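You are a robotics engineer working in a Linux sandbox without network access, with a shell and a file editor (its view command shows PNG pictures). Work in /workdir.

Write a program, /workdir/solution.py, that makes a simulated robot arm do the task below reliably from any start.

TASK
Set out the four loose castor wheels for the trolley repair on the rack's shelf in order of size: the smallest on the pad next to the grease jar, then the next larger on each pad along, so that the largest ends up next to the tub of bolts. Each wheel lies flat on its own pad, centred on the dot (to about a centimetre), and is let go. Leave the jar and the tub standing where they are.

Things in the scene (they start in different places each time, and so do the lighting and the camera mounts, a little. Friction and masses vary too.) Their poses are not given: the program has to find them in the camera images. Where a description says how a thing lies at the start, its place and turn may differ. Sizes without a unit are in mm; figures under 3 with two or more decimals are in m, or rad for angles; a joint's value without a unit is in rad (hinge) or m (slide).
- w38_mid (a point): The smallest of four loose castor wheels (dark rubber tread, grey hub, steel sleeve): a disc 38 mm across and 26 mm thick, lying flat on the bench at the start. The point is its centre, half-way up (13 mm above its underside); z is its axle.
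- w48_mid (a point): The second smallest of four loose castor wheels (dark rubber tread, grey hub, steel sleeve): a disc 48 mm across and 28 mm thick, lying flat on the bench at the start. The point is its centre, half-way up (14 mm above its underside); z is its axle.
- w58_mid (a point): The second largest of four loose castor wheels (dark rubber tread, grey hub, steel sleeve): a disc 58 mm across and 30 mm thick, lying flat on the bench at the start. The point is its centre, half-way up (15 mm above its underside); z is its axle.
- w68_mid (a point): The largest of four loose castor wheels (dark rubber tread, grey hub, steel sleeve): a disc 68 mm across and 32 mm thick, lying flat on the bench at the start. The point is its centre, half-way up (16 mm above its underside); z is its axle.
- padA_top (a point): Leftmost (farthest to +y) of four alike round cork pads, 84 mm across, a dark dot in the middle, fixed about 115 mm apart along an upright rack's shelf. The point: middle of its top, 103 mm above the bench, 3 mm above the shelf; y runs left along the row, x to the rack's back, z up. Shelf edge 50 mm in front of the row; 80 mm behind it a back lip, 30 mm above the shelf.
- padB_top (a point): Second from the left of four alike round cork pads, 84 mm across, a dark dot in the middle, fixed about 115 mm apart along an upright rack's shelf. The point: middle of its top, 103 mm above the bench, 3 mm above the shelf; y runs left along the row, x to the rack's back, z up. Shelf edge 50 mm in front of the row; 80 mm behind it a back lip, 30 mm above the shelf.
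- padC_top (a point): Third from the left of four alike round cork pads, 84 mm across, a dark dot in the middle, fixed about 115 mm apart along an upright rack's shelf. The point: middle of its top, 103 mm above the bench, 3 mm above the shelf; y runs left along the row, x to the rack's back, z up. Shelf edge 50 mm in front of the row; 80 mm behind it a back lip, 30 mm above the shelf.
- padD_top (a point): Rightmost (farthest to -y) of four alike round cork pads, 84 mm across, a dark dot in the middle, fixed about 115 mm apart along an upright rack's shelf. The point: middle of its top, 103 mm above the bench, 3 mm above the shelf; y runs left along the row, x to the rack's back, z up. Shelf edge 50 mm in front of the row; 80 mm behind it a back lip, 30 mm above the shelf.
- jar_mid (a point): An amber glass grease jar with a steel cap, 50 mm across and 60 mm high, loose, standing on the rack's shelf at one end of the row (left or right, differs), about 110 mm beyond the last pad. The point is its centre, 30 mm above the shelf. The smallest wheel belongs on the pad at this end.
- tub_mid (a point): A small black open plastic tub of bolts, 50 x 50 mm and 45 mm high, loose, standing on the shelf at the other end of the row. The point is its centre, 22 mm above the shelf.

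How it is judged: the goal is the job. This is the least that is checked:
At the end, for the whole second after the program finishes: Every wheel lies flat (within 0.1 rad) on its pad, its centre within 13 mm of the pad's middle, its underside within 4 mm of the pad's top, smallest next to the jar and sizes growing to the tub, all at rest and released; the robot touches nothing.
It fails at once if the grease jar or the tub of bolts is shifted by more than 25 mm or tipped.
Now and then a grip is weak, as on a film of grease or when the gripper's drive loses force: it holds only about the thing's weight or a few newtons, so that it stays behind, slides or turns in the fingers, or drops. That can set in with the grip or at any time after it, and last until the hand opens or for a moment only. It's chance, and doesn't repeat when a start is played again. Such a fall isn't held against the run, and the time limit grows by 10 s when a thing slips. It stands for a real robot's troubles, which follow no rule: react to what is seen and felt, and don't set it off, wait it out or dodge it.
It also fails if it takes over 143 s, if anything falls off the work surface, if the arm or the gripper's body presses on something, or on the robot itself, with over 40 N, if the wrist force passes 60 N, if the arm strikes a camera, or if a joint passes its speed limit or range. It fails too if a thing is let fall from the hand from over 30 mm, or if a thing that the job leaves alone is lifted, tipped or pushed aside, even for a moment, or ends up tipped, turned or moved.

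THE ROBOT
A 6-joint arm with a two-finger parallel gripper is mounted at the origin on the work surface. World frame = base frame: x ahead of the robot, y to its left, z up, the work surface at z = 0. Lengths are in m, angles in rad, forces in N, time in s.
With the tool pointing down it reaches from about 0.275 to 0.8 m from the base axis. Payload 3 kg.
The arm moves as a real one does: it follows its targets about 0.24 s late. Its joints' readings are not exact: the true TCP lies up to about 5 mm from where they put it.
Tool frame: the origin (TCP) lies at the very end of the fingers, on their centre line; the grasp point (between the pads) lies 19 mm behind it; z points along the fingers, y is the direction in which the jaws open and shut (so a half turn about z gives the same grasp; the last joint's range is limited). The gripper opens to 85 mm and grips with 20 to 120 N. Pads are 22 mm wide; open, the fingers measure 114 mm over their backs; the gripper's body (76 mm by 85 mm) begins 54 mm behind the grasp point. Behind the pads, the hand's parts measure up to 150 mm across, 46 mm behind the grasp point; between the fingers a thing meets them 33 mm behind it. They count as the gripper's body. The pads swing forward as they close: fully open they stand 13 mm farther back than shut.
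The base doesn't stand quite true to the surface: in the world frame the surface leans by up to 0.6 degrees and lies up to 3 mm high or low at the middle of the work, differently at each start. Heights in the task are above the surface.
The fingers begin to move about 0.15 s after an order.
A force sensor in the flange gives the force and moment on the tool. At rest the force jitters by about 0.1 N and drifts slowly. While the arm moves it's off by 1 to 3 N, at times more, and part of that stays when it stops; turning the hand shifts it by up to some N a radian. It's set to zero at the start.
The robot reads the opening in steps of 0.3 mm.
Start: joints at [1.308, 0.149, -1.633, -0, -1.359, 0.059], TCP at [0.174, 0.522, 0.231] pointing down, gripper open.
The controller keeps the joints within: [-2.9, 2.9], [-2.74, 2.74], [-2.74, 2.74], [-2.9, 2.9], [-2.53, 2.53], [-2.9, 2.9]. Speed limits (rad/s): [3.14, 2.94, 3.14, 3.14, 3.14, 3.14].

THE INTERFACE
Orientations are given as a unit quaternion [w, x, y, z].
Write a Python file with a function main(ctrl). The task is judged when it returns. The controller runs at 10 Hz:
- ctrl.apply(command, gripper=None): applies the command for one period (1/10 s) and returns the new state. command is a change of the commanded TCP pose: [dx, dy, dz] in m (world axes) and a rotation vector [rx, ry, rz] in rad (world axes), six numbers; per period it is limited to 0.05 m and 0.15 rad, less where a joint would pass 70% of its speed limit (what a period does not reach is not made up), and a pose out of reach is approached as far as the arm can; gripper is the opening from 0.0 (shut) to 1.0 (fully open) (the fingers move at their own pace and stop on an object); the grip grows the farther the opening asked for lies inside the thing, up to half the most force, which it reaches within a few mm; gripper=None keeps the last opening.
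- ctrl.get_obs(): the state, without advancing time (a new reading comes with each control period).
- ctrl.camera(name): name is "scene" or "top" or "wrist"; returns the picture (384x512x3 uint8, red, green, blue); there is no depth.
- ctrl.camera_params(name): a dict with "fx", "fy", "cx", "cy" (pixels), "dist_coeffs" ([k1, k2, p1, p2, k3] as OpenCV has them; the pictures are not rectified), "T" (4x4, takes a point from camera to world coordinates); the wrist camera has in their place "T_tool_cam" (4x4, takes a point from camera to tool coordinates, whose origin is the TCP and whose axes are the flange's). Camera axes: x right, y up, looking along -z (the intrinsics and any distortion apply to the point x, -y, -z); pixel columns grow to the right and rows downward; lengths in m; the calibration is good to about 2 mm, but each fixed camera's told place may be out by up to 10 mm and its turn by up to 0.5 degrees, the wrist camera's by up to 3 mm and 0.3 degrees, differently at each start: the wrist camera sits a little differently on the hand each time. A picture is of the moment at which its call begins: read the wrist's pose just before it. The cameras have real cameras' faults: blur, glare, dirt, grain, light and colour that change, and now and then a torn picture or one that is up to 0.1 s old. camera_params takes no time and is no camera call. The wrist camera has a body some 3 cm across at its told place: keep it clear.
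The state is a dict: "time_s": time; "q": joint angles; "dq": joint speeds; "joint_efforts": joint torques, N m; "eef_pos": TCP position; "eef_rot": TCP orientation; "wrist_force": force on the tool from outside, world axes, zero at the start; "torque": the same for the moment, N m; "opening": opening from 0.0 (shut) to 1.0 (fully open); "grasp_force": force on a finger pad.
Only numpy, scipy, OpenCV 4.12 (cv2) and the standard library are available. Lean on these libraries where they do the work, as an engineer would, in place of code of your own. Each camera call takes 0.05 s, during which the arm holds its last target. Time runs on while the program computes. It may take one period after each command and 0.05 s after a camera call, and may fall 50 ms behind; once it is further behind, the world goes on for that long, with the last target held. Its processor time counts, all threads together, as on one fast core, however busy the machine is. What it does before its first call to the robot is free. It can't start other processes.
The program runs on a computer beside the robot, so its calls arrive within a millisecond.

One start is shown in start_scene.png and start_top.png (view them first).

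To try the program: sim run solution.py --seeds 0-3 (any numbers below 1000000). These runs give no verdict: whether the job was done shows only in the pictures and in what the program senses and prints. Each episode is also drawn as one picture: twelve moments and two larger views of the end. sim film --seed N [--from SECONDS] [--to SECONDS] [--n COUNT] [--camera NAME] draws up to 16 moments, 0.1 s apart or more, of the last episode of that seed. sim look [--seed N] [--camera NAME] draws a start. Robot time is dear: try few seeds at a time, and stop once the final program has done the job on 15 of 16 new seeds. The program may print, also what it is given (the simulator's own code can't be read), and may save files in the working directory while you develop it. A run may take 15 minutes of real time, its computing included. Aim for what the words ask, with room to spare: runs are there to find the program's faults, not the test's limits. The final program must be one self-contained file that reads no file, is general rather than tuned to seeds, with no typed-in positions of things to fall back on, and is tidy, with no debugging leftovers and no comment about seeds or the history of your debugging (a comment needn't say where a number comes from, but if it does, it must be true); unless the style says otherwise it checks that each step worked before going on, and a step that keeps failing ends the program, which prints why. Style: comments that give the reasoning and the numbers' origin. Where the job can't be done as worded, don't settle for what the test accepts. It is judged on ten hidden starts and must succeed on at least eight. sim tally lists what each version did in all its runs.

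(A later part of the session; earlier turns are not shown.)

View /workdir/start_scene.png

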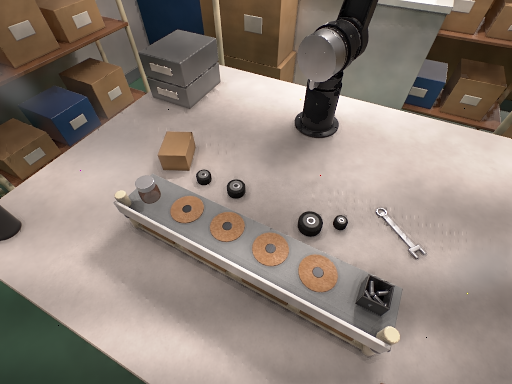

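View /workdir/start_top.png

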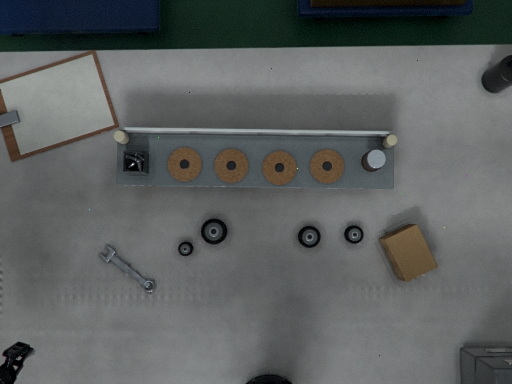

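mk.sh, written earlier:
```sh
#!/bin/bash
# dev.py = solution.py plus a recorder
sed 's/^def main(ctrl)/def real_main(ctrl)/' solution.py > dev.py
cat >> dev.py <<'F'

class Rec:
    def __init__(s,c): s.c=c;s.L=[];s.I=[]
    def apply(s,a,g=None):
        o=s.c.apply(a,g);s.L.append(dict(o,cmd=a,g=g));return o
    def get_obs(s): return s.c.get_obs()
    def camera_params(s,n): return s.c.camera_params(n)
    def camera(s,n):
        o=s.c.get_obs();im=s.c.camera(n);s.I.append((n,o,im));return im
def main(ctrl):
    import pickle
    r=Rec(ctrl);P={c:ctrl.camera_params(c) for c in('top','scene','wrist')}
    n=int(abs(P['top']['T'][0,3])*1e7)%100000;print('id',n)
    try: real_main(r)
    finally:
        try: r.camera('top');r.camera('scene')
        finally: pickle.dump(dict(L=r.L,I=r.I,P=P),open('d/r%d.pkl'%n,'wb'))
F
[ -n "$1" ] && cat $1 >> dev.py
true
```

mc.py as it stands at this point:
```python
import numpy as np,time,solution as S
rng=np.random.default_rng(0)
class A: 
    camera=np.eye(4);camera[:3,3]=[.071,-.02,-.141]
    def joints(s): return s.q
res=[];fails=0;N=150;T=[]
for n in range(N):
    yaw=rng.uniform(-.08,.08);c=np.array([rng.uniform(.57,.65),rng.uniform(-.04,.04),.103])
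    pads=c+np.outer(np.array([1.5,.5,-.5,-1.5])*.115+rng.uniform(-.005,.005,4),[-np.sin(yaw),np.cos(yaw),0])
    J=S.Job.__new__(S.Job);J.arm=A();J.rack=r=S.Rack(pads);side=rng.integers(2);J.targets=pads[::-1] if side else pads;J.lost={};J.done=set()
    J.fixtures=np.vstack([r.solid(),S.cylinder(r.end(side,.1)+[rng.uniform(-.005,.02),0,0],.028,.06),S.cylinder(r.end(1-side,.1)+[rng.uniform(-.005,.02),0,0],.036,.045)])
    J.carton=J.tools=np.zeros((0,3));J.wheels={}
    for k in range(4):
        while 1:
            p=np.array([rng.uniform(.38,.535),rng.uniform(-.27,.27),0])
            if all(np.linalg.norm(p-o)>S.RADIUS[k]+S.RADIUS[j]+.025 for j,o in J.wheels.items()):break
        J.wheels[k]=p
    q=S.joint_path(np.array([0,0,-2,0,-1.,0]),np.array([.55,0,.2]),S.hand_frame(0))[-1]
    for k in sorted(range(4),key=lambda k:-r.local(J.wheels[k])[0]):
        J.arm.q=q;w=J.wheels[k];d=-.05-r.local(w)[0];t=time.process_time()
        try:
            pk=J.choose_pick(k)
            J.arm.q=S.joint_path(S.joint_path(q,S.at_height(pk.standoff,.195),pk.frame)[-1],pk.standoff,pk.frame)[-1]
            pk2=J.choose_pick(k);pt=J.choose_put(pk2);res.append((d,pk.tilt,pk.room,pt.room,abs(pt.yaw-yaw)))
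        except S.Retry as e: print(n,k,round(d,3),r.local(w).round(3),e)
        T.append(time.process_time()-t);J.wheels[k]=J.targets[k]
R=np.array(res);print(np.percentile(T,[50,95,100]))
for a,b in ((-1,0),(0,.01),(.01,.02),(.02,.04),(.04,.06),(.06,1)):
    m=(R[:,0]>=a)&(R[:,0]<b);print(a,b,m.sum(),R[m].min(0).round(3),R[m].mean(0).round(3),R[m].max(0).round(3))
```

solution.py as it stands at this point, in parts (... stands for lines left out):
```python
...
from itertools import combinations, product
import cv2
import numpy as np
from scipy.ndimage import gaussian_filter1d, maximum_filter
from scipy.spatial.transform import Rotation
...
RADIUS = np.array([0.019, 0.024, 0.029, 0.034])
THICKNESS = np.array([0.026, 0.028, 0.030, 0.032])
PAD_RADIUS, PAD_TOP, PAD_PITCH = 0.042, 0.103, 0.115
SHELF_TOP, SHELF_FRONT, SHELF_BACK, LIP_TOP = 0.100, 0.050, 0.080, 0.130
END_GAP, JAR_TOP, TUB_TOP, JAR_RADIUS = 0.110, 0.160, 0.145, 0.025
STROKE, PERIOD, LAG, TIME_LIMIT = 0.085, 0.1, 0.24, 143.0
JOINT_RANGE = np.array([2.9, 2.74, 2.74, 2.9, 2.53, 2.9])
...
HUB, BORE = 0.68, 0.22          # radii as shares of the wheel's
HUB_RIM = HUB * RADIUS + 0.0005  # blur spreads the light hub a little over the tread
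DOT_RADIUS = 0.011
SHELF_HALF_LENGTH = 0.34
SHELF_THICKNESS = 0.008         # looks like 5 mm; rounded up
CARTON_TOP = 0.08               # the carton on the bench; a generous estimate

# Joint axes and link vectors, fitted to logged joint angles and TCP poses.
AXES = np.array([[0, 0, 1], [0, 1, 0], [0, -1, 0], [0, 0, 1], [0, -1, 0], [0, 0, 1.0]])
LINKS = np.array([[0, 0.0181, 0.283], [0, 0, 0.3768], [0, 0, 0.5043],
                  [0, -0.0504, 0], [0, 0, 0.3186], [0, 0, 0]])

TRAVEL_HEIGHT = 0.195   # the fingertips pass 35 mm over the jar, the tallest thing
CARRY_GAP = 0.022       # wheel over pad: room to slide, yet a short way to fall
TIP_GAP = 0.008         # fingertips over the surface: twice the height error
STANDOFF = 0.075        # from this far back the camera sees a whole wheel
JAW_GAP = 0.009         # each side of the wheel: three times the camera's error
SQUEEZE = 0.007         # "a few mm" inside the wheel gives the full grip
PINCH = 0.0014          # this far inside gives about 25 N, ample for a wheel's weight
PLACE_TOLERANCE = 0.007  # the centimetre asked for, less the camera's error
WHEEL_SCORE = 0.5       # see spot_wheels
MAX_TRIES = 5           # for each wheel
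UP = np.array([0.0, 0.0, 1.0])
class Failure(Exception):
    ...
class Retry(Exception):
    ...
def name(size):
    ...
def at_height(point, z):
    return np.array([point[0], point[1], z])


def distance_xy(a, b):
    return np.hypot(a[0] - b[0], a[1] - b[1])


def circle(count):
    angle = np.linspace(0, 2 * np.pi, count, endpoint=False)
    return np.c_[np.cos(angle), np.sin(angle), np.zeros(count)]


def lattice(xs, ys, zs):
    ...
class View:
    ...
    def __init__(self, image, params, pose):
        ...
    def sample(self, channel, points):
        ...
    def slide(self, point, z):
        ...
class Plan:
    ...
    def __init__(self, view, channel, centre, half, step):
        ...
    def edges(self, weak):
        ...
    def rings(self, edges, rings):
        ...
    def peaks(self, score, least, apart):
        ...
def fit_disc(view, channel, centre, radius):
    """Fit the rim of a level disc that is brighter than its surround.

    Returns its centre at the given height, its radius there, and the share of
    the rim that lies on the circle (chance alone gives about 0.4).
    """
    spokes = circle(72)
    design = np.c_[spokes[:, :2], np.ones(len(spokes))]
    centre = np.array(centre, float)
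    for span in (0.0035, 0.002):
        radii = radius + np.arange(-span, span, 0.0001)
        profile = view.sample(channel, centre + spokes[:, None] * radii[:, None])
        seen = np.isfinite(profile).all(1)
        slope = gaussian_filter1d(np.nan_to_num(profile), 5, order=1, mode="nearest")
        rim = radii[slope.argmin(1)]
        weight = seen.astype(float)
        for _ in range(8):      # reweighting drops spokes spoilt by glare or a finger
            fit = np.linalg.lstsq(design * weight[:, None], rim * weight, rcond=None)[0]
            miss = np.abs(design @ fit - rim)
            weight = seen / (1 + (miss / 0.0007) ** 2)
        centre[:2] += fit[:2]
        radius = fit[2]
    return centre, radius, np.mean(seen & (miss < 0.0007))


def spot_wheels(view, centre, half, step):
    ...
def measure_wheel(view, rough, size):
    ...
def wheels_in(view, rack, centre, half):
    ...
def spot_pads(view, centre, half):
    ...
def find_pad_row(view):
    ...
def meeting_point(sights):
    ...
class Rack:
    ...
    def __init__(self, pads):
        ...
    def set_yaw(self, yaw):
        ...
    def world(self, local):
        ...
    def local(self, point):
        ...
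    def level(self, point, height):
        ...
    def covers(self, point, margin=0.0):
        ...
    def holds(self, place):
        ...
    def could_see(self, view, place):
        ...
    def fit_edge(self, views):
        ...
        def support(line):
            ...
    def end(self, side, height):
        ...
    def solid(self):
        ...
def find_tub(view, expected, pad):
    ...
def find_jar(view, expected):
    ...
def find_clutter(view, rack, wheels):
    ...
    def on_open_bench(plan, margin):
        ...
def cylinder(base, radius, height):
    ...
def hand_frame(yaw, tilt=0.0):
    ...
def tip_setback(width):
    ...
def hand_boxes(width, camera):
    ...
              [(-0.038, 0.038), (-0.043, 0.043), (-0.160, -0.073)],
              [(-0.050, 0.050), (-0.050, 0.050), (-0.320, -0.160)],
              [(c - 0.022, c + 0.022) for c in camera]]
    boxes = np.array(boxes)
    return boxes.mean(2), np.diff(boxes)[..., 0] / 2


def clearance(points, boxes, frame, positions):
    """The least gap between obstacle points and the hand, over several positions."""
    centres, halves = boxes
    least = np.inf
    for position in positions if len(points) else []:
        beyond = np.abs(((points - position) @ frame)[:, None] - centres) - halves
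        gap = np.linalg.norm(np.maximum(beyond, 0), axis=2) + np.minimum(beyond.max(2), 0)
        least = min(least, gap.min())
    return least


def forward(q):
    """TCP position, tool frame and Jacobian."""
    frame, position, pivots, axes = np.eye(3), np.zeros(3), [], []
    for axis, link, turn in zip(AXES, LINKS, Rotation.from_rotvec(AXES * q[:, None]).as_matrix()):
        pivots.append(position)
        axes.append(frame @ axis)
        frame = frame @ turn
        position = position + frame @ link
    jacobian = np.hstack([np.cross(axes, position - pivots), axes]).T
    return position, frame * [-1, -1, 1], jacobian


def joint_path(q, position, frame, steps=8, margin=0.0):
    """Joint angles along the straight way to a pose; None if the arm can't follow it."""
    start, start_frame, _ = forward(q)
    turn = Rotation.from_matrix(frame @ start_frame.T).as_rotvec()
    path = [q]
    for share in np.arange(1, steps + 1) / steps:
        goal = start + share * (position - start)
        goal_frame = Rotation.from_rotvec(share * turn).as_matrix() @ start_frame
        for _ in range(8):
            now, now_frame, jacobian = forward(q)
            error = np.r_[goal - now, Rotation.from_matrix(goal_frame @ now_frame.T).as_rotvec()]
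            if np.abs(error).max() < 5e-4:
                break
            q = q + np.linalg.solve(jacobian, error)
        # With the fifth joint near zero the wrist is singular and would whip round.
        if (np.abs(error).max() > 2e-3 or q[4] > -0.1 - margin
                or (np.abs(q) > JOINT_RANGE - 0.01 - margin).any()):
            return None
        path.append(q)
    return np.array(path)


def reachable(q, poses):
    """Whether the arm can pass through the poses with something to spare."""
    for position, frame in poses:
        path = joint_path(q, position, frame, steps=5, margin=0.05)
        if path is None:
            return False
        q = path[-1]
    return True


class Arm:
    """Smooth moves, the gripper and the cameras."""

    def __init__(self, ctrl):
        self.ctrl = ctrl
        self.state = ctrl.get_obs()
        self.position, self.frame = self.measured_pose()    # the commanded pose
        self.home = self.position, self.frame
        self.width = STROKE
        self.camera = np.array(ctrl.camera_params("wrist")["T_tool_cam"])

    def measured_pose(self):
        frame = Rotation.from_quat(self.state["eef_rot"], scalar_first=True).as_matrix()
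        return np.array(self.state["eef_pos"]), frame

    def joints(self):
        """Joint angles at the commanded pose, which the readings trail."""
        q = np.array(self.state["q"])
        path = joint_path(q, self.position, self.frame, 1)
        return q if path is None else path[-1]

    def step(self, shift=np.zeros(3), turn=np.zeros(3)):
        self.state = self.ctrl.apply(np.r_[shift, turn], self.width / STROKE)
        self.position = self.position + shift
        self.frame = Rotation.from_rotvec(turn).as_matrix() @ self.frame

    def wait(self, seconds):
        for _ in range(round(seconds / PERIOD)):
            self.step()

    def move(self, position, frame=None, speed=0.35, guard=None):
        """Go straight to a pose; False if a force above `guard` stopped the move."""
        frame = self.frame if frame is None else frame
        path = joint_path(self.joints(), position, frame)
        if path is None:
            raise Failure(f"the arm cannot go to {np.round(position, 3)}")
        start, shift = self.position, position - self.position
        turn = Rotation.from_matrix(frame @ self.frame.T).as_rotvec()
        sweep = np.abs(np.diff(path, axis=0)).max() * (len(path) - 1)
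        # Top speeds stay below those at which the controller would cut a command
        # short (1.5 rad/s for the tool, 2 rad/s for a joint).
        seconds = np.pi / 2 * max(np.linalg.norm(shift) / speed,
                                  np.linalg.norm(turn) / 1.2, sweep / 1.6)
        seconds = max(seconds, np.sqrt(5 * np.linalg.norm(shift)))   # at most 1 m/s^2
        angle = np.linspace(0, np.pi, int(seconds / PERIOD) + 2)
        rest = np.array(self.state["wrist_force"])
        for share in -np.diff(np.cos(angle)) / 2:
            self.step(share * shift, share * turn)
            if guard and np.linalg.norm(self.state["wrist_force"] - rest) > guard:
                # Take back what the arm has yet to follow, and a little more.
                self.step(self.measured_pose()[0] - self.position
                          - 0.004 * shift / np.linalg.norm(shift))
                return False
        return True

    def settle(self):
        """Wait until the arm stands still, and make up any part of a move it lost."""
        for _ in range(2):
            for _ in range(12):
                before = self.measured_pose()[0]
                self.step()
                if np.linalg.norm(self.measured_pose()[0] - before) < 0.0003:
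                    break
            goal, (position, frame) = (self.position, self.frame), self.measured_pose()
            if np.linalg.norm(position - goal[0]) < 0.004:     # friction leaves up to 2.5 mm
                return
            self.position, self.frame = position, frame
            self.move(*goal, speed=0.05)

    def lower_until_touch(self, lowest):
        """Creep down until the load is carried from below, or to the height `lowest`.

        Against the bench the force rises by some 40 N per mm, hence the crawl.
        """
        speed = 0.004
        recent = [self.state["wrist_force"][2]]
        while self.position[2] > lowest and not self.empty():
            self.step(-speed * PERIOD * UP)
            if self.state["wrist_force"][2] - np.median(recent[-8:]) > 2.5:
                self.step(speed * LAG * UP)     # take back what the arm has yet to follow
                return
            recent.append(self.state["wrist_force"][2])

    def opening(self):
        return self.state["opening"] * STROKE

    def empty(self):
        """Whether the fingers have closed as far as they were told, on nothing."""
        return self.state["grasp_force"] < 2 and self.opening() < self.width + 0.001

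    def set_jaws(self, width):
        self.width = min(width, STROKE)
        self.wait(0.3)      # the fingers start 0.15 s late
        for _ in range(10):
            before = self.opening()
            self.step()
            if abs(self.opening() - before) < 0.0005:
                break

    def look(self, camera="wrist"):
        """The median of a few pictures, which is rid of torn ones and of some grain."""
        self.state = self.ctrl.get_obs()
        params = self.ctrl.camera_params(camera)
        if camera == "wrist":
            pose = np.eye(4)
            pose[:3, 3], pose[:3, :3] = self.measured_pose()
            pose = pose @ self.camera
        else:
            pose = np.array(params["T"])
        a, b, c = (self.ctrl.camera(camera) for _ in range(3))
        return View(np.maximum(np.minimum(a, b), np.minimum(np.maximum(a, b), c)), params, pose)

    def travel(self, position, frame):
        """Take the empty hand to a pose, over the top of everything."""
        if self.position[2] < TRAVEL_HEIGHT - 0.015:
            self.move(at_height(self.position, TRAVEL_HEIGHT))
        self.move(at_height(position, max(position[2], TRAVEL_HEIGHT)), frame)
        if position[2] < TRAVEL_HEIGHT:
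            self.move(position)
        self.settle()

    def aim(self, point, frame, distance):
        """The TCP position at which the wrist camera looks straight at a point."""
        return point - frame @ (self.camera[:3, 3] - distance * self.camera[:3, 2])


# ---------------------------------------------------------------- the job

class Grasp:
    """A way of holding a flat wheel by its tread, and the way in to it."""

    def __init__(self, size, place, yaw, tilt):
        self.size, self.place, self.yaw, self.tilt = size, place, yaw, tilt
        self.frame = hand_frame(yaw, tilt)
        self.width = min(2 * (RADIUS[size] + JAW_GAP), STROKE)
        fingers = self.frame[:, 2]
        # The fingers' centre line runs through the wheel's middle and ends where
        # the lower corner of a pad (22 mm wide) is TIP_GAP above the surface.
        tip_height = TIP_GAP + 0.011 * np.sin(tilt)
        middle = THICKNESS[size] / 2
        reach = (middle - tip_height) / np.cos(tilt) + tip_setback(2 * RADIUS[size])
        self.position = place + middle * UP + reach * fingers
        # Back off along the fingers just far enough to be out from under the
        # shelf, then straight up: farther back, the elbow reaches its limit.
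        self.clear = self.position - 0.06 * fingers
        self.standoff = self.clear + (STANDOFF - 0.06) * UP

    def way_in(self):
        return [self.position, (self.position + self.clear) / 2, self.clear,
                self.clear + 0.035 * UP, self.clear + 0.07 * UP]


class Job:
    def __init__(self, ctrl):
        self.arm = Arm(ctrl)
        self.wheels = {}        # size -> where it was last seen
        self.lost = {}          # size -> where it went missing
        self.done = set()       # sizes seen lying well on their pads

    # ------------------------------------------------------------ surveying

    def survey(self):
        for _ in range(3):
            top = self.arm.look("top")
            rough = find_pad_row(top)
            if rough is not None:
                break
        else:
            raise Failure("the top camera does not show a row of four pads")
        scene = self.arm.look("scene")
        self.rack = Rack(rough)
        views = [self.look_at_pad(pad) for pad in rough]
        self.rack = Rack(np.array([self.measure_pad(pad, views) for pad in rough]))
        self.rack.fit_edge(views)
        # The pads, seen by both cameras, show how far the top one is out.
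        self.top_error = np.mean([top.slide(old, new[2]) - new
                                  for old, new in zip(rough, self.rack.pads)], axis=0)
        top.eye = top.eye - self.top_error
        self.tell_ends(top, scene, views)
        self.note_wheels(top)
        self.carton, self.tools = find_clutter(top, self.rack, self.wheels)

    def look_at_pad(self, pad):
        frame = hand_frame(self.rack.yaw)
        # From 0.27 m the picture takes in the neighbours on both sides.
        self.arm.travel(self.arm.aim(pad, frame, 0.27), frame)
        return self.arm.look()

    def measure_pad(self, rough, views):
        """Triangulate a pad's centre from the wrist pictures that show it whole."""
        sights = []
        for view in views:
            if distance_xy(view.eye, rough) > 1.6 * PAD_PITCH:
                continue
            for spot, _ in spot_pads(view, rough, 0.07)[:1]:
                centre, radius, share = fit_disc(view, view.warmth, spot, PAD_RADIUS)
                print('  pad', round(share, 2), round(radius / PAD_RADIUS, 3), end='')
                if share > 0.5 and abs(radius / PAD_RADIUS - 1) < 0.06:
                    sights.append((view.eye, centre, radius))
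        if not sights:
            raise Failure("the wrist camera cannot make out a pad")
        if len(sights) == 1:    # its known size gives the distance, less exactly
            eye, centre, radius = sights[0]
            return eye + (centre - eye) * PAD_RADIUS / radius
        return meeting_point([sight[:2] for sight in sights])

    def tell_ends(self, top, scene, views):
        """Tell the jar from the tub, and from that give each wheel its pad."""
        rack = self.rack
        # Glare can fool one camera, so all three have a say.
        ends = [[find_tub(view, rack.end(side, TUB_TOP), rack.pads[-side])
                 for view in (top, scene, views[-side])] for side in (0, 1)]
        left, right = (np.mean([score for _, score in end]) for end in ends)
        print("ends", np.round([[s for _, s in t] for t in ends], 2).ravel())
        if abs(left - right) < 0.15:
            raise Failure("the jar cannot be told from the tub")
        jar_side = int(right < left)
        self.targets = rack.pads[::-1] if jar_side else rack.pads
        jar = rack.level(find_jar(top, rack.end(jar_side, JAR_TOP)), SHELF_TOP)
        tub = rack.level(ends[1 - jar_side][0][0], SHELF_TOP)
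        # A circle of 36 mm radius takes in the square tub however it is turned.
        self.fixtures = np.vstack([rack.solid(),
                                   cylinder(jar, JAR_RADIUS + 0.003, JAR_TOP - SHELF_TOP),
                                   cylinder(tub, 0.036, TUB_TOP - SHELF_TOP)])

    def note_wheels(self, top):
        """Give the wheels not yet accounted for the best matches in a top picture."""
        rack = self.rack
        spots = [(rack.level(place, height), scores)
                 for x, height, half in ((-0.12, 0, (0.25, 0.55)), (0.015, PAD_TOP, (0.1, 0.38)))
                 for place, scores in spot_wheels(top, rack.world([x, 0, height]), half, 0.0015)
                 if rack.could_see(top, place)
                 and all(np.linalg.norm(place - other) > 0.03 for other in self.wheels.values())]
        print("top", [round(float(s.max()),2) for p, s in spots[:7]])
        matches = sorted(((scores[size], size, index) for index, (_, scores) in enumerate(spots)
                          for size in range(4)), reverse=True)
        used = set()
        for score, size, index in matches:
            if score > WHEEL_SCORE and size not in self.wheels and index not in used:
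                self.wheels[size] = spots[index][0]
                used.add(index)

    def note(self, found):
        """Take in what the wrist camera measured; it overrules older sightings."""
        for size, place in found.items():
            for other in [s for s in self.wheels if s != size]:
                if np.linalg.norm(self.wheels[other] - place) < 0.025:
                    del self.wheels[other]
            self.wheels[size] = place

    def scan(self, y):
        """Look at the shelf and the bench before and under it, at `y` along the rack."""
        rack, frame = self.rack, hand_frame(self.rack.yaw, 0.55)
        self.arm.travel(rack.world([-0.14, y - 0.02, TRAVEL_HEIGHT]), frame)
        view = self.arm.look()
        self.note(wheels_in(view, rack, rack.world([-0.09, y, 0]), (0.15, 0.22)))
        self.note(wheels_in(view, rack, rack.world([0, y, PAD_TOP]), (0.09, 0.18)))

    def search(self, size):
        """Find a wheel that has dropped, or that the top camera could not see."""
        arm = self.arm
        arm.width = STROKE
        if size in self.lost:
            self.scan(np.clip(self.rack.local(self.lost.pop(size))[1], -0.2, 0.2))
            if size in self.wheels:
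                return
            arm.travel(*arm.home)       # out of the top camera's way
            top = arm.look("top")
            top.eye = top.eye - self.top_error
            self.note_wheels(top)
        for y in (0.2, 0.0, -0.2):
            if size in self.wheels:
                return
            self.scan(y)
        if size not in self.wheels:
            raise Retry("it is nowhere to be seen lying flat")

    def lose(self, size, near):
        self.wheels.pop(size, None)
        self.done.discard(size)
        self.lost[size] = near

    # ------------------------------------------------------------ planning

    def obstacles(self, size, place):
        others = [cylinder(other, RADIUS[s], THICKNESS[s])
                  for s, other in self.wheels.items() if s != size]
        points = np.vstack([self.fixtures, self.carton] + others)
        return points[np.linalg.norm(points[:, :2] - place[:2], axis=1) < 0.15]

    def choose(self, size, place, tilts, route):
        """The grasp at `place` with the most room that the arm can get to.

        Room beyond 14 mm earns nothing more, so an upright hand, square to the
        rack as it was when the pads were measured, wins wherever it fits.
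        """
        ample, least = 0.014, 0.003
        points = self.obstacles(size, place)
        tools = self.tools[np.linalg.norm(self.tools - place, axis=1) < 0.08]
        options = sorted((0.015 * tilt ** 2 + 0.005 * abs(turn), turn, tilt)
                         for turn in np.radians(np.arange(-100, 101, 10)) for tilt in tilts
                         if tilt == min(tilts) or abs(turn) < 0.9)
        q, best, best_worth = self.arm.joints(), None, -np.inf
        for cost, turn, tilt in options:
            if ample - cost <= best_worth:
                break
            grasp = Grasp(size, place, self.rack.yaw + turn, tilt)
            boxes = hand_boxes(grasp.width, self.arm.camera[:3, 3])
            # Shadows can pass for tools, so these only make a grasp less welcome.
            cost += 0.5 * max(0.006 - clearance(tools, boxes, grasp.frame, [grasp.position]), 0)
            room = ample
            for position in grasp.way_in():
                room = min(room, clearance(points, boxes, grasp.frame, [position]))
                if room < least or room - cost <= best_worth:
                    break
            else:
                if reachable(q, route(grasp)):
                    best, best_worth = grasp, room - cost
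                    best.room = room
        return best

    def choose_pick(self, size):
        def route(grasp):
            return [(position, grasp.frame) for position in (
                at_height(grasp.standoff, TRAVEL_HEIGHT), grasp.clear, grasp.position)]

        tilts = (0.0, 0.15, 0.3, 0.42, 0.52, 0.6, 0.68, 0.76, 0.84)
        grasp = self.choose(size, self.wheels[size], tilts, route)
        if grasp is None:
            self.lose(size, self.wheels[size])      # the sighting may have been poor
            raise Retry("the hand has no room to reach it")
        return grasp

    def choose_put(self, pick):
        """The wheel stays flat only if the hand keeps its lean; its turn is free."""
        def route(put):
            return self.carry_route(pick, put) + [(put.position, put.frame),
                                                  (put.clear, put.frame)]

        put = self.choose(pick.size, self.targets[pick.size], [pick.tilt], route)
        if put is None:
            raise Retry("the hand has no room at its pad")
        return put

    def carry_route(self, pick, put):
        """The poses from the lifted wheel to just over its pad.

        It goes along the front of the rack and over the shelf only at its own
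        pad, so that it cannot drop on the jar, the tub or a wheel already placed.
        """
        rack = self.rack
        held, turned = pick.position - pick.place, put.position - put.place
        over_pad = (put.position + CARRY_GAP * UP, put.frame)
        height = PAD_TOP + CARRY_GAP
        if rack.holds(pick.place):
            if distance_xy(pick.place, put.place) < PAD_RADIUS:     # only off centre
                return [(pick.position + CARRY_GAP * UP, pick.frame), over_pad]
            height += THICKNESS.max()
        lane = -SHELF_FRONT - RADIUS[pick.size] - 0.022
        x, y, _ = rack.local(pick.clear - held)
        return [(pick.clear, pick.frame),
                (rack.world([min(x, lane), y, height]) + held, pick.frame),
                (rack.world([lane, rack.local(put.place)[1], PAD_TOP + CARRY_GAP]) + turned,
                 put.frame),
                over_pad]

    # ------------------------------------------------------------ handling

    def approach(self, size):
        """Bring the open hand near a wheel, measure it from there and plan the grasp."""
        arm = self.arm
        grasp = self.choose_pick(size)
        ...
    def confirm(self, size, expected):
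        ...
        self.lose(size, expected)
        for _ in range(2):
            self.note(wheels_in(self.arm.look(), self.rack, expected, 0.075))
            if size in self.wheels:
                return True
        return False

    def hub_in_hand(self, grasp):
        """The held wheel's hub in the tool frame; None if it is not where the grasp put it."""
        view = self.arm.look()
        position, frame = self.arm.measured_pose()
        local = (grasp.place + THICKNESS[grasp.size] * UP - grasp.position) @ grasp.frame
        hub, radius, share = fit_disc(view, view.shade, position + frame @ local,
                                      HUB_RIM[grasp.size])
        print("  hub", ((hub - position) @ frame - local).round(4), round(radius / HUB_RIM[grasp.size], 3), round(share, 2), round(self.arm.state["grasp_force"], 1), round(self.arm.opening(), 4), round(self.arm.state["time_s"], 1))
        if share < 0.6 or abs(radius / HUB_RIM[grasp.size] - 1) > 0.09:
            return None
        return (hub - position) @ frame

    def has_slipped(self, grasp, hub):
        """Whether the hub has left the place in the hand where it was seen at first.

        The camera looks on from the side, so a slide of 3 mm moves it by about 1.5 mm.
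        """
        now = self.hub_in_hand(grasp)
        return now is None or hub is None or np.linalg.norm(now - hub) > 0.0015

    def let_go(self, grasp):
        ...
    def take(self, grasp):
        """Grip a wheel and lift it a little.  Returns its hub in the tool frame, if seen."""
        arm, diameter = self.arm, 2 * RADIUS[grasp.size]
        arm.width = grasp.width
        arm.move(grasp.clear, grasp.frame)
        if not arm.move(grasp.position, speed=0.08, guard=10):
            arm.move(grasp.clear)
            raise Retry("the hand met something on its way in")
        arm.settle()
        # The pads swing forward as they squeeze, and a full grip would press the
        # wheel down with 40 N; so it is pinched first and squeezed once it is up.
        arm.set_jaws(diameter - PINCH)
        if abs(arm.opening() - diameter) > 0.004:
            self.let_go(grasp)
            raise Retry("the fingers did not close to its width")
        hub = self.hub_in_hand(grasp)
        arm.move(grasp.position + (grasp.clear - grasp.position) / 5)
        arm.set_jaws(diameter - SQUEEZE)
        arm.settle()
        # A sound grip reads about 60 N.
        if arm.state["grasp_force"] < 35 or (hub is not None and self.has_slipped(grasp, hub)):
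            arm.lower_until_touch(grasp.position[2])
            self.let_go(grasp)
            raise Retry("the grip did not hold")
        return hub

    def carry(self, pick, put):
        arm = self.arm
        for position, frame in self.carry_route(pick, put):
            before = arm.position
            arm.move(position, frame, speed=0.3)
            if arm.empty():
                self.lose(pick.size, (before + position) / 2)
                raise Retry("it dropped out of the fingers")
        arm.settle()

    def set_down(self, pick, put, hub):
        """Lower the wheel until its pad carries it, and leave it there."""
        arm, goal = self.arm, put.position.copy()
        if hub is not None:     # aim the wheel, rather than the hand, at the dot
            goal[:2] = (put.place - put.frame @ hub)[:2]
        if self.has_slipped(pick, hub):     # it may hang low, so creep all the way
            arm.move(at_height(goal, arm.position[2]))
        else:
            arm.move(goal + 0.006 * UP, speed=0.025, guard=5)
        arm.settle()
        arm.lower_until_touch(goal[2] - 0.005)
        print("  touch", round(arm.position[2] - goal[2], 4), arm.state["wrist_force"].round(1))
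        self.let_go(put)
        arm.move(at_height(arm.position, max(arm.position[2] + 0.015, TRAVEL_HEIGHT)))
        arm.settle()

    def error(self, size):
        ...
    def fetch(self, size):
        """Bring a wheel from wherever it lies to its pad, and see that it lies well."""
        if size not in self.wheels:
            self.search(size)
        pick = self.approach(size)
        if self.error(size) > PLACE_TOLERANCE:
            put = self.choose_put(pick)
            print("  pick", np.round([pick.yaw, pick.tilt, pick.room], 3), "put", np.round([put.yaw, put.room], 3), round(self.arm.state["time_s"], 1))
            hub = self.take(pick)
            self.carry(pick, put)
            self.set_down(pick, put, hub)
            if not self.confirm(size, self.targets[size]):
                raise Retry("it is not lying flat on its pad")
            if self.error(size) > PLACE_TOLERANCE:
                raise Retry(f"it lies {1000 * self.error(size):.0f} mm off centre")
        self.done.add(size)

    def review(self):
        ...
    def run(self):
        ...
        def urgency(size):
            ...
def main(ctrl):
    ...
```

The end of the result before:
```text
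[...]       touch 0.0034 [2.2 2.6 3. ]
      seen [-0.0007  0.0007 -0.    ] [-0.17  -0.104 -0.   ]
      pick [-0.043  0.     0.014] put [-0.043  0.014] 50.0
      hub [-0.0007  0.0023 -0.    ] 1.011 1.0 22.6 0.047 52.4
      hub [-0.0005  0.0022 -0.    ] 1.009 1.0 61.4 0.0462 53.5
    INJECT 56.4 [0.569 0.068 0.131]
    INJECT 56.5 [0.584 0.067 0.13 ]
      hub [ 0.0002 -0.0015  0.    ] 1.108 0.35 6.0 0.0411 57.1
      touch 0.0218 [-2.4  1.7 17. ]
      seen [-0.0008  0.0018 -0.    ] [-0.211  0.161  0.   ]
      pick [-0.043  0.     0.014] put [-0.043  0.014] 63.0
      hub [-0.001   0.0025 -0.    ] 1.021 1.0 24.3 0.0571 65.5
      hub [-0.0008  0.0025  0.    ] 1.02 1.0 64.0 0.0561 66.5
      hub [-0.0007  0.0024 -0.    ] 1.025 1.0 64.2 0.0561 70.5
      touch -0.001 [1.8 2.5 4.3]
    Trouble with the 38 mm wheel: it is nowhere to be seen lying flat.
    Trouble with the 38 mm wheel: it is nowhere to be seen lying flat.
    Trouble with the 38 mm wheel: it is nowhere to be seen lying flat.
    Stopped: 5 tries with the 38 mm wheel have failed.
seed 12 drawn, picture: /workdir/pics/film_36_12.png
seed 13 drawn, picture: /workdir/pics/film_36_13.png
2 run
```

```bash
cd /workdir; sim film --seed 12 --from 16 --to 19 --n 16 --camera top; sim film --seed 13 --from 16.5 --to 19.5 --n 16 --camera top; sim film --seed 12 --from 16.1 --to 17.6 --n 16 --camera wrist;  python3 -c "
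import pickle,cv2,numpy as np
I=pickle.load(open('d/r30118.pkl','rb'))['I']
ims=[i[2] for i in I if 17<i[1]['time_s']<28][::3]+[I[-2][2],I[-1][2]];ims=(ims+ims)[:6]
cv2.imwrite('d/w.png',np.vstack([np.hstack(ims[i:i+3]) for i in (0,3)])[:,:,::-1])"; ls -t pics | head -3
```

View /workdir/d/w.png

View /workdir/pics/film_36_13.png

```text
picture: /workdir/pics/part_0_12.png
picture: /workdir/pics/part_1_13.png
picture: /workdir/pics/part_2_12.png
part_2_12.png
part_1_13.png
part_0_12.png
```

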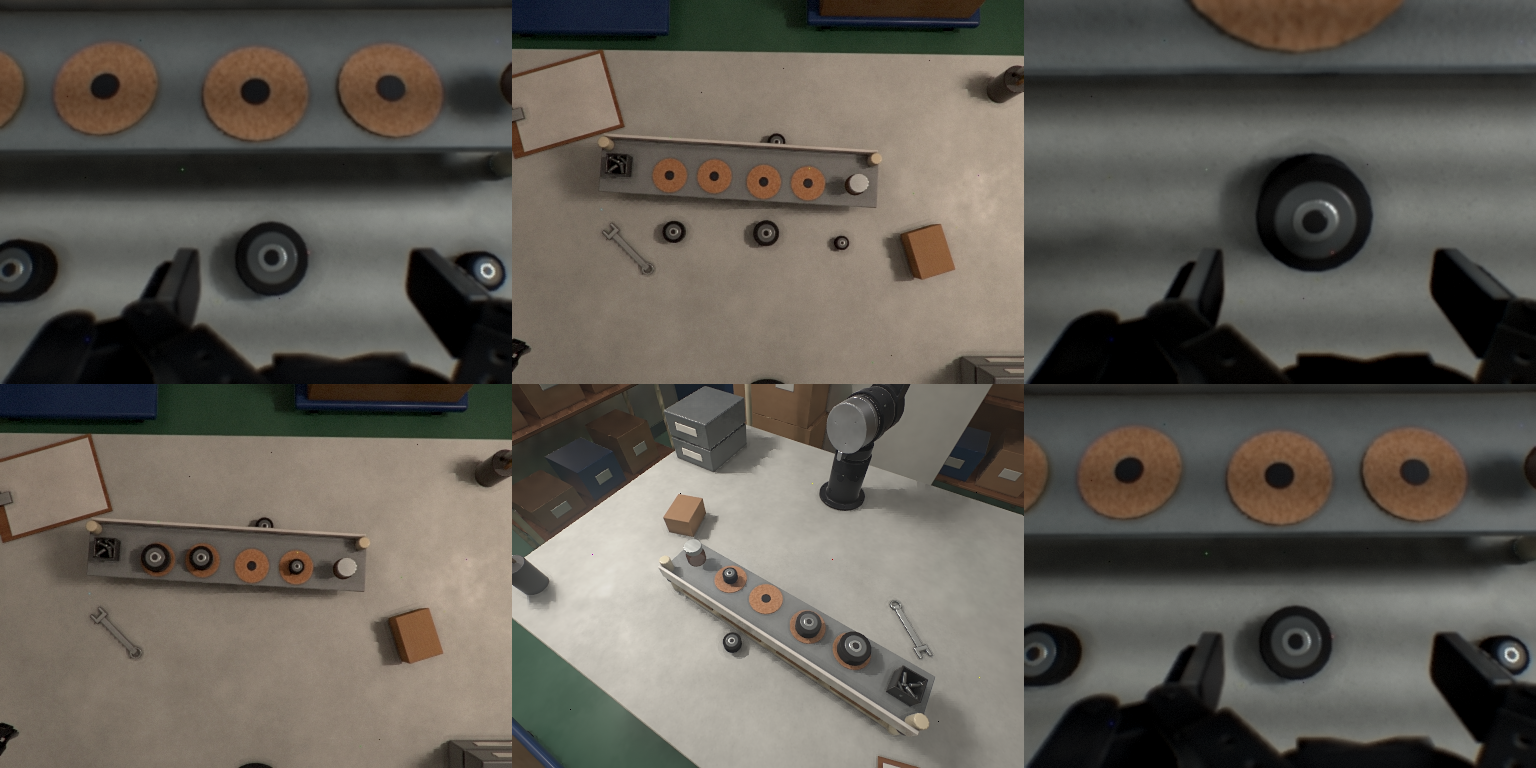

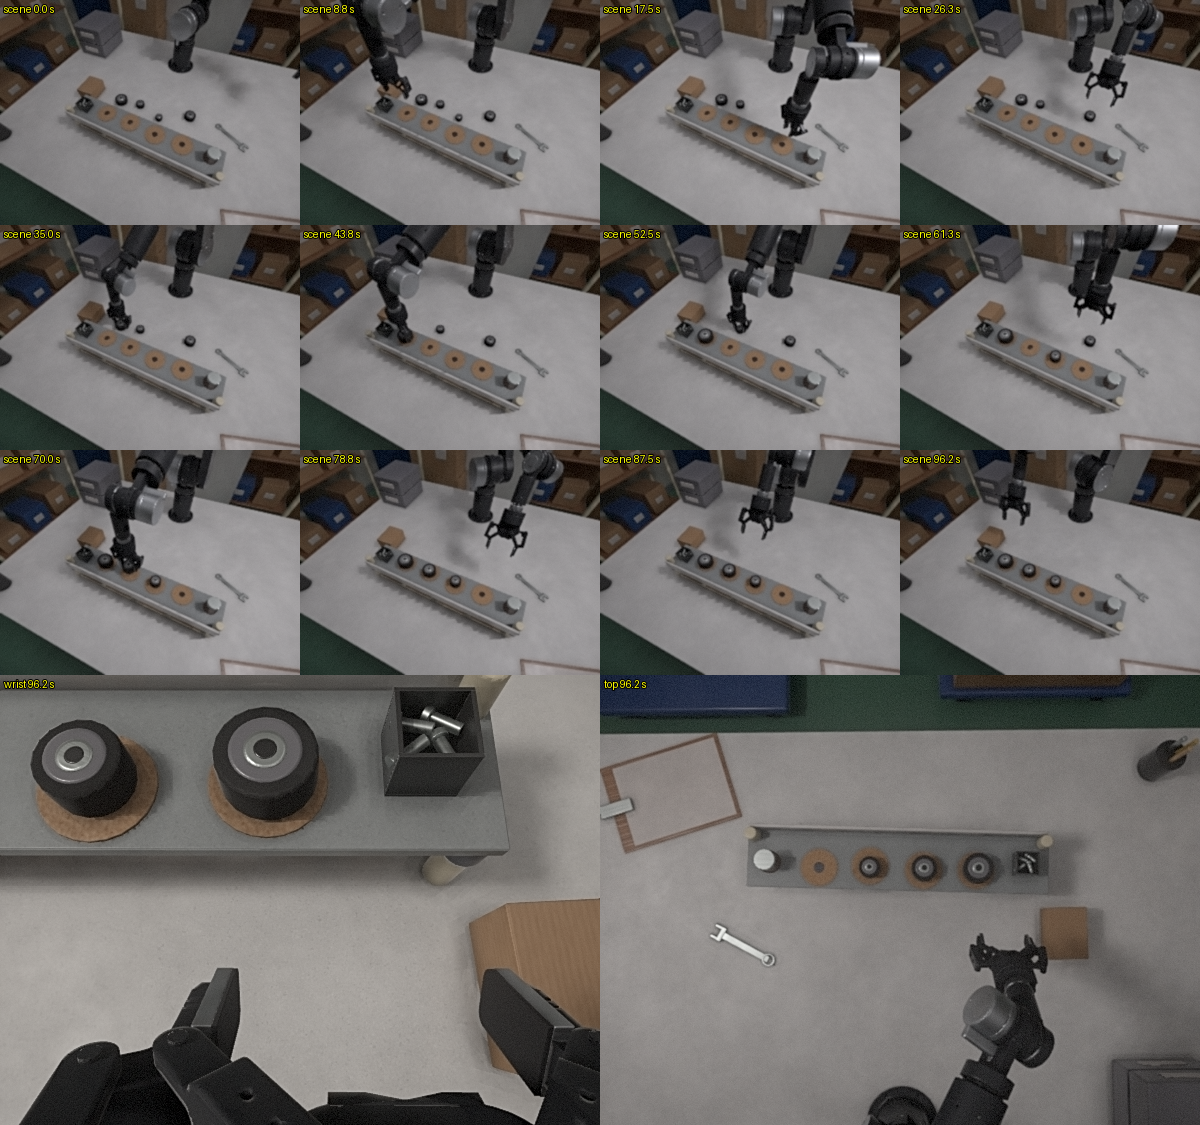

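View /workdir/pics/part_2_12.png

```bash
cd /workdir; sim film --seed 13 --from 16.6 --to 18.1 --n 16 --camera wrist; sim film --seed 13 --from 16.6 --to 18.1 --n 16 --camera scene
```

View /workdir/pics/part_3_13.png

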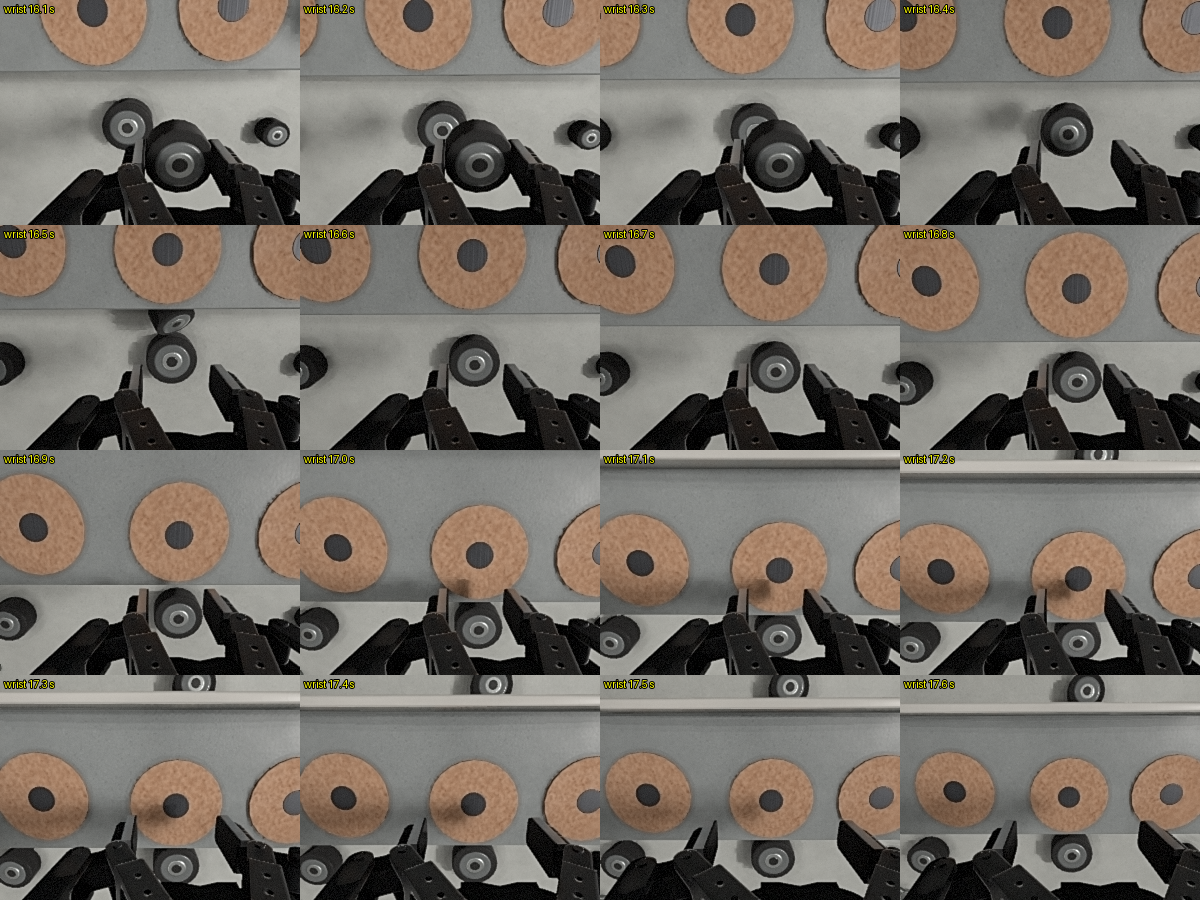

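```text
picture: /workdir/pics/part_3_13.png
picture: /workdir/pics/part_4_13.png
```

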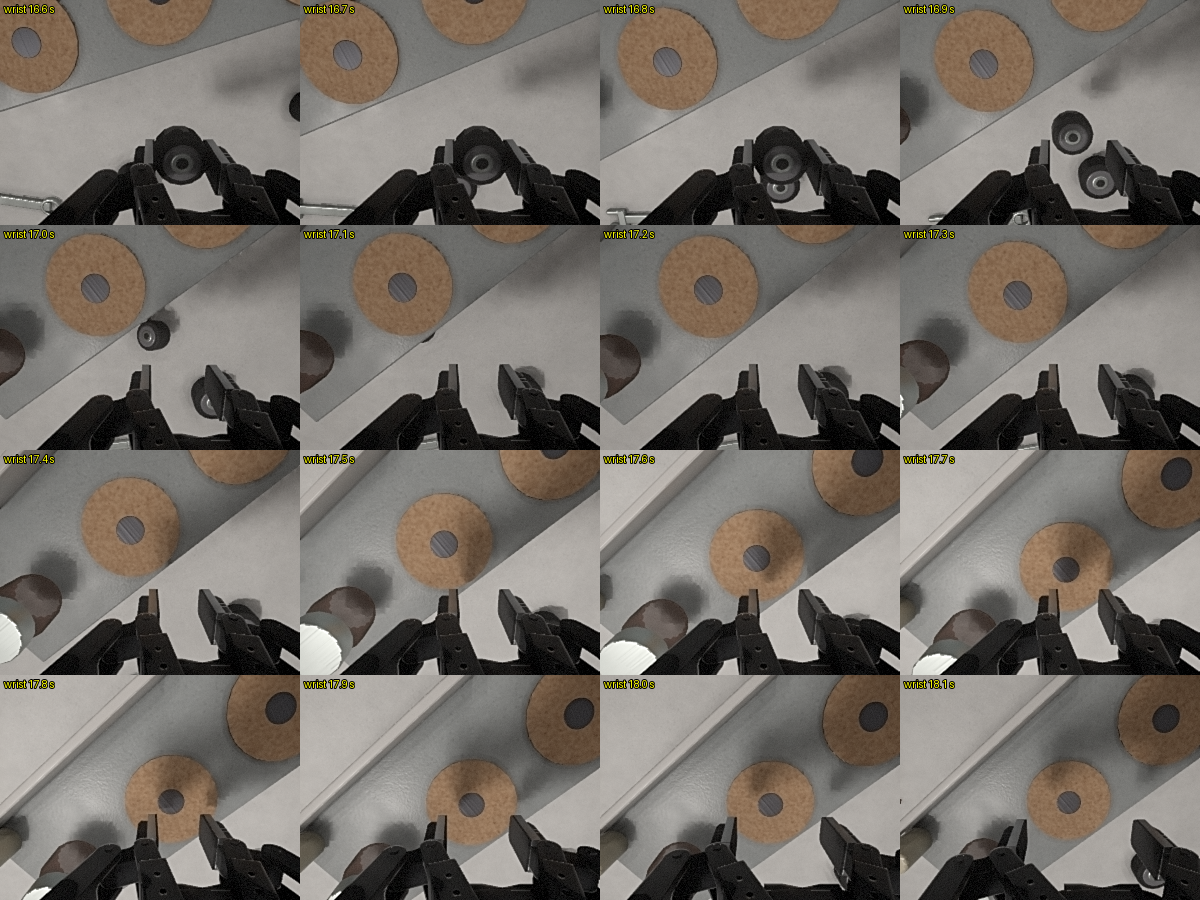

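```bash
cd /workdir; python3 - <<'E'
exec(open('ed.py').read())
between("def clearance(","def forward",'''def clearance(points, boxes, position, frame):
    """The least gap between obstacle points and the hand at a pose."""
    centres, halves = boxes
    beyond = np.abs(((points - position) @ frame)[:, None] - centres) - halves
    gap = np.linalg.norm(np.maximum(beyond, 0), axis=2) + np.minimum(beyond.max(2), 0)
    return gap.min(initial=np.inf)


def wheel_clearance(points, size, place):
    """The least gap between obstacle points and a flat wheel."""
    aside = np.linalg.norm(points[:, :2] - place[:2], axis=1) - RADIUS[size]
    above = np.abs(points[:, 2] - place[2] - THICKNESS[size] / 2) - THICKNESS[size] / 2
    return np.maximum(aside, above).min(initial=np.inf)


def between(start, end, share):
    """The pose part of the way from one (position, frame) to another."""
    turn = Rotation.from_matrix(end[1] @ start[1].T).as_rotvec()
    return (start[0] + share * (end[0] - start[0]),
            Rotation.from_rotvec(share * turn).as_matrix() @ start[1])


''')
between("    start, start_frame, _ = forward(q)","        for _ in range(8):\n            now",'''    start, path = forward(q)[:2], [q]
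    for share in np.arange(1, steps + 1) / steps:
        goal, goal_frame = between(start, (position, frame), share)
''')
rep("clearance(tools, boxes, grasp.frame, [grasp.position])","clearance(tools, boxes, grasp.position, grasp.frame)")
rep("clearance(points, boxes, grasp.frame, [position])","clearance(points, boxes, position, grasp.frame)")
between("    def obstacles(","    def choose(",'''    def obstacles(self, size):
        """Points on everything but this wheel."""
        others = [cylinder(place, RADIUS[s], THICKNESS[s])
                  for s, place in self.wheels.items() if s != size]
        return np.vstack([self.fixtures, self.carton] + others)

''')
rep('''        points = self.obstacles(size, place)
        tools = self.tools[np.linalg.norm(self.tools - place, axis=1) < 0.08]
''','''        points, tools = around(self.obstacles(size), place, 0.15), around(self.tools, place, 0.08)
''')
rep('''def circle(count):''','''def around(points, centre, reach):
    return points[np.linalg.norm(points[:, :2] - centre[:2], axis=1) < reach]


def circle(count):''')
rep('''        self.standoff = self.clear + (STANDOFF - 0.06) * UP
''','''        self.standoff = self.clear + (STANDOFF - 0.06) * UP
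        self.lifted = self.position - 0.012 * fingers

    def holding_at(self, place):
        """The hand's pose when the wheel, so held, is at `place`."""
        return place + self.position - self.place, self.frame
''')
rep("arm.move(grasp.position + (grasp.clear - grasp.position) / 5)","arm.move(grasp.lifted)")
rep("return self.carry_route(pick, put) + [(put.position, put.frame),\n                                                  (put.clear, put.frame)]","return self.high_route(pick, put) + [(put.position, put.frame), (put.clear, put.frame)]")
between("    def carry_route","    # ------------------------------------------------------------ handling",'''    def crossing(self, put):
        """The poses before and after the wheel passes over the shelf's edge to its pad."""
        x = -SHELF_FRONT - RADIUS[put.size] - CARRY_GAP
        before = self.rack.world([x, self.rack.local(put.place)[1], PAD_TOP + CARRY_GAP])
        return [put.holding_at(before), put.holding_at(put.place + CARRY_GAP * UP)]

    def high_route(self, pick, put):
        """The way to the pad along the front of the rack, over all that is on the bench."""
        rack, height = self.rack, PAD_TOP + CARRY_GAP
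        crossing = self.crossing(put)
        if rack.holds(pick.place):
            if distance_xy(pick.place, put.place) < PAD_RADIUS:     # only off centre
                return [pick.holding_at(pick.place + CARRY_GAP * UP), crossing[1]]
            height += THICKNESS.max()
        x, y, _ = rack.local(pick.place + pick.clear - pick.position)
        x = min(x, -SHELF_FRONT - RADIUS[put.size] - CARRY_GAP)
        return [(pick.clear, pick.frame), pick.holding_at(rack.world([x, y, height]))] + crossing

    def low_route(self, pick, put):
        """The way to the pad just above the bench, round the other things; or None.

        A wheel that drops from the shelf's height, or on another wheel, can tumble
        out of reach under the rack.  From CARRY_GAP it stays flat where it lands.
        """
        rack, size = self.rack, pick.size
        if rack.holds(pick.place) or len(self.wheels) < 4:
            return None
        points = self.obstacles(size)
        boxes = hand_boxes(2 * RADIUS[size], self.arm.camera[:3, 3])
        start, crossing = (pick.lifted, pick.frame), self.crossing(put)
        held = (pick.place - pick.position) @ pick.frame
        verdicts = {}

        def is_clear(a, b):
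            key = (a[0].tobytes(), b[0].tobytes())
            if key not in verdicts:
                count = int(np.linalg.norm(b[0] - a[0]) / 0.015) + 3
                verdicts[key] = all(has_room(*between(a, b, share))
                                    for share in np.linspace(0, 1, count))
            return verdicts[key]

        def has_room(position, frame):
            # 12 mm allows for the arm cutting corners; the start may be tighter.
            needed = min(0.012, 0.002 + 0.4 * np.linalg.norm(position - start[0]))
            near = around(points, position, 0.13)
            return (wheel_clearance(near, size, position + frame @ held) > needed
                    and clearance(near, boxes, position, frame) > needed)

        def exposure(route):
            # A leg's time goes with the root of its length; the climb counts most.
            legs = np.diff([pose[0] for pose in [start] + route + crossing[:1]], axis=0)
            seconds = np.sqrt(np.linalg.norm(legs, axis=1))
            return seconds.sum() + 5 * seconds[-1]

        # Candidates: a spot to climb from, reached directly or by way of one corner.
        rows = -SHELF_FRONT - RADIUS[size] - CARRY_GAP - np.arange(0, 0.17, 0.04)
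        from_y, to_y = rack.local(pick.place)[1], rack.local(put.place)[1]
        climbs = [put.holding_at(place) for place in rack.world(
            lattice(rows[:4], to_y + np.array([0, -0.05, 0.05, -0.1, 0.1]), [CARRY_GAP]))]
        corners = [pick.holding_at(place) for place in rack.world(
            lattice(rows, np.linspace(from_y, to_y, 4), [CARRY_GAP]))]
        routes = [[climb] for climb in climbs] + [list(pair) for pair in product(corners, climbs)]
        q = self.arm.joints()
        for route in sorted(routes, key=exposure):
            poses = [start] + route + crossing
            if (all(is_clear(*poses[i:i + 2]) for i in reversed(range(len(route) + 1)))
                    and reachable(q, [(pick.clear, pick.frame)] + poses)):
                return poses[1:]
        return None

''')
between("    def carry(self","    def set_down",'''    def carry(self, size, route):
        arm = self.arm
        for position, frame in route:
            arm.move(position, frame, speed=0.3)
            if arm.empty():
                self.lose(size, arm.last_held_at)
                raise Retry("it dropped out of the fingers")
        arm.settle()

''')
rep('''            hub = self.take(pick)
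            self.carry(pick, put)
''','''            route = self.low_route(pick, put) or self.high_route(pick, put)
            print("  route", [self.rack.local(p).round(2).tolist() for p, _ in route[:-2]], round(self.arm.ctrl.get_obs()["time_s"], 1))
            hub = self.take(pick)
            self.carry(size, route)
''')
rep('''        self.frame = Rotation.from_rotvec(turn).as_matrix() @ self.frame
''','''        self.frame = Rotation.from_rotvec(turn).as_matrix() @ self.frame
        if not self.empty():
            self.last_held_at = np.array(self.state["eef_pos"])
''')
rep('''        self.width = STROKE
        self.camera''','''        self.width = STROKE
        self.last_held_at = None
        self.camera''')
between("    def scan(self","    def lose(self",'''    def scan(self, x, y):
        """Look over the bench round (x, y) in the rack's frame, and the shelf behind."""
        arm, rack = self.arm, self.rack
        x = min(x, -0.09)
        # Near the rack the hand leans back, so that the camera sees under the shelf.
        frame = hand_frame(rack.yaw, 0.55 if x > -0.13 else 0.25)
        position = rack.world([x - 0.05, y - 0.02, TRAVEL_HEIGHT])
        if not reachable(arm.joints(), [(position, frame)]):
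            return
        arm.travel(position, frame)
        view = arm.look()
        self.note(wheels_in(view, rack, rack.world([x, y, 0]), (0.15, 0.22)))
        self.note(wheels_in(view, rack, rack.world([0, y, PAD_TOP]), (0.09, 0.18)))

    def search(self, size):
        """Find a wheel that has dropped, or that the top camera could not see."""
        arm = self.arm
        arm.set_jaws(2 * (RADIUS[size] + JAW_GAP))
        arm.rise()
        arm.width = STROKE
        if size in self.lost:
            self.scan(*self.rack.local(self.lost.pop(size))[:2])
            if size in self.wheels:
                return
            arm.travel(*arm.home)       # out of the top camera's way
            top = arm.look("top")
            top.eye = top.eye - self.top_error
            self.note_wheels(top)
        for y in (0.2, 0.0, -0.2):
            if size in self.wheels:
                return
            self.scan(0, y)
        if size not in self.wheels:
            raise Retry("it is nowhere to be seen lying flat")

''')
rep('''    def travel(self, position, frame):
        """Take the empty hand to a pose, over the top of everything."""
        if self.position[2] < TRAVEL_HEIGHT - 0.015:
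            self.move(at_height(self.position, TRAVEL_HEIGHT))
''','''    def rise(self):
        if self.position[2] < TRAVEL_HEIGHT - 0.005:
            self.move(at_height(self.position, TRAVEL_HEIGHT))

    def travel(self, position, frame):
        """Take the empty hand to a pose, over the top of everything."""
        self.rise()
''')
rep("        arm.move(at_height(arm.position, max(arm.position[2] + 0.015, TRAVEL_HEIGHT)))\n","        arm.rise()\n")
rep("    def hub_in_hand(self, grasp):","    def hub_in_hand(self, grasp, least_share):")
rep("if share < 0.6 or","if share < least_share or")
rep("now = self.hub_in_hand(grasp)","now = self.hub_in_hand(grasp, 0.55)")
rep("hub = self.hub_in_hand(grasp)","hub = self.hub_in_hand(grasp, 0.7)")
rep("CARRY_GAP = 0.022       # wheel over pad: room","CARRY_GAP = 0.022       # under a carried wheel: room")
save()
s=open('mc.py').read()
s=s.replace("res.append((d,","t0=time.process_time();lo=J.low_route(pk2,pt);LO.append((0 if lo is None else len(lo)-2,time.process_time()-t0,0 if lo is None else np.linalg.norm((lo[-2][0]-lo[-3][0])[:2])));res.append((d,").replace("res=[]","LO=[];res=[]").replace("N=150","N=80")
s+="LO=np.array(LO);print(np.bincount(LO[:,0].astype(int)),np.percentile(LO[:,1:],[50,90,100],axis=0))\n"
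open('mc.py','w').write(s)
s=open('mk.sh').read()
s=s.replace("s.I.append((n,o,im))","s.I.append((n,o,im if len(s.I)%3!=2 else s.I[-1][2]));s.I[-1]=s.I[-1] if len(s.I)%3!=2 else (n,o,s.I[-2][2])")
open('mk.sh','w').write(s)
E
python3 mc.py
```

```text
[0.04253125 0.18107268 0.84843782]
-1 0 4 [-0.01   0.6    0.005  0.014  0.   ] [-0.006  0.76   0.007  0.014  0.175] [-0.     0.84   0.011  0.014  0.524]
0 0.01 5 [0.    0.52  0.006 0.014 0.   ] [0.005 0.632 0.012 0.014 0.   ] [0.009 0.68  0.014 0.014 0.   ]
0.01 0.02 9 [0.01  0.52  0.006 0.014 0.   ] [0.013 0.547 0.012 0.014 0.   ] [0.019 0.68  0.014 0.014 0.   ]
0.02 0.04 19 [0.023 0.3   0.014 0.014 0.   ] [0.031 0.357 0.014 0.014 0.   ] [0.039 0.42  0.014 0.014 0.   ]
0.04 0.06 30 [0.04  0.    0.011 0.012 0.   ] [0.051 0.125 0.014 0.014 0.116] [0.06  0.3   0.014 0.014 0.524]
0.06 1 253 [0.06  0.    0.013 0.013 0.   ] [0.123 0.008 0.014 0.014 0.126] [0.226 0.3   0.014 0.014 0.524]
[ 22 271  27] [[0.01305235 0.04      ]
 [0.04515302 0.06403124]
 [0.7695168  0.15620499]]
```

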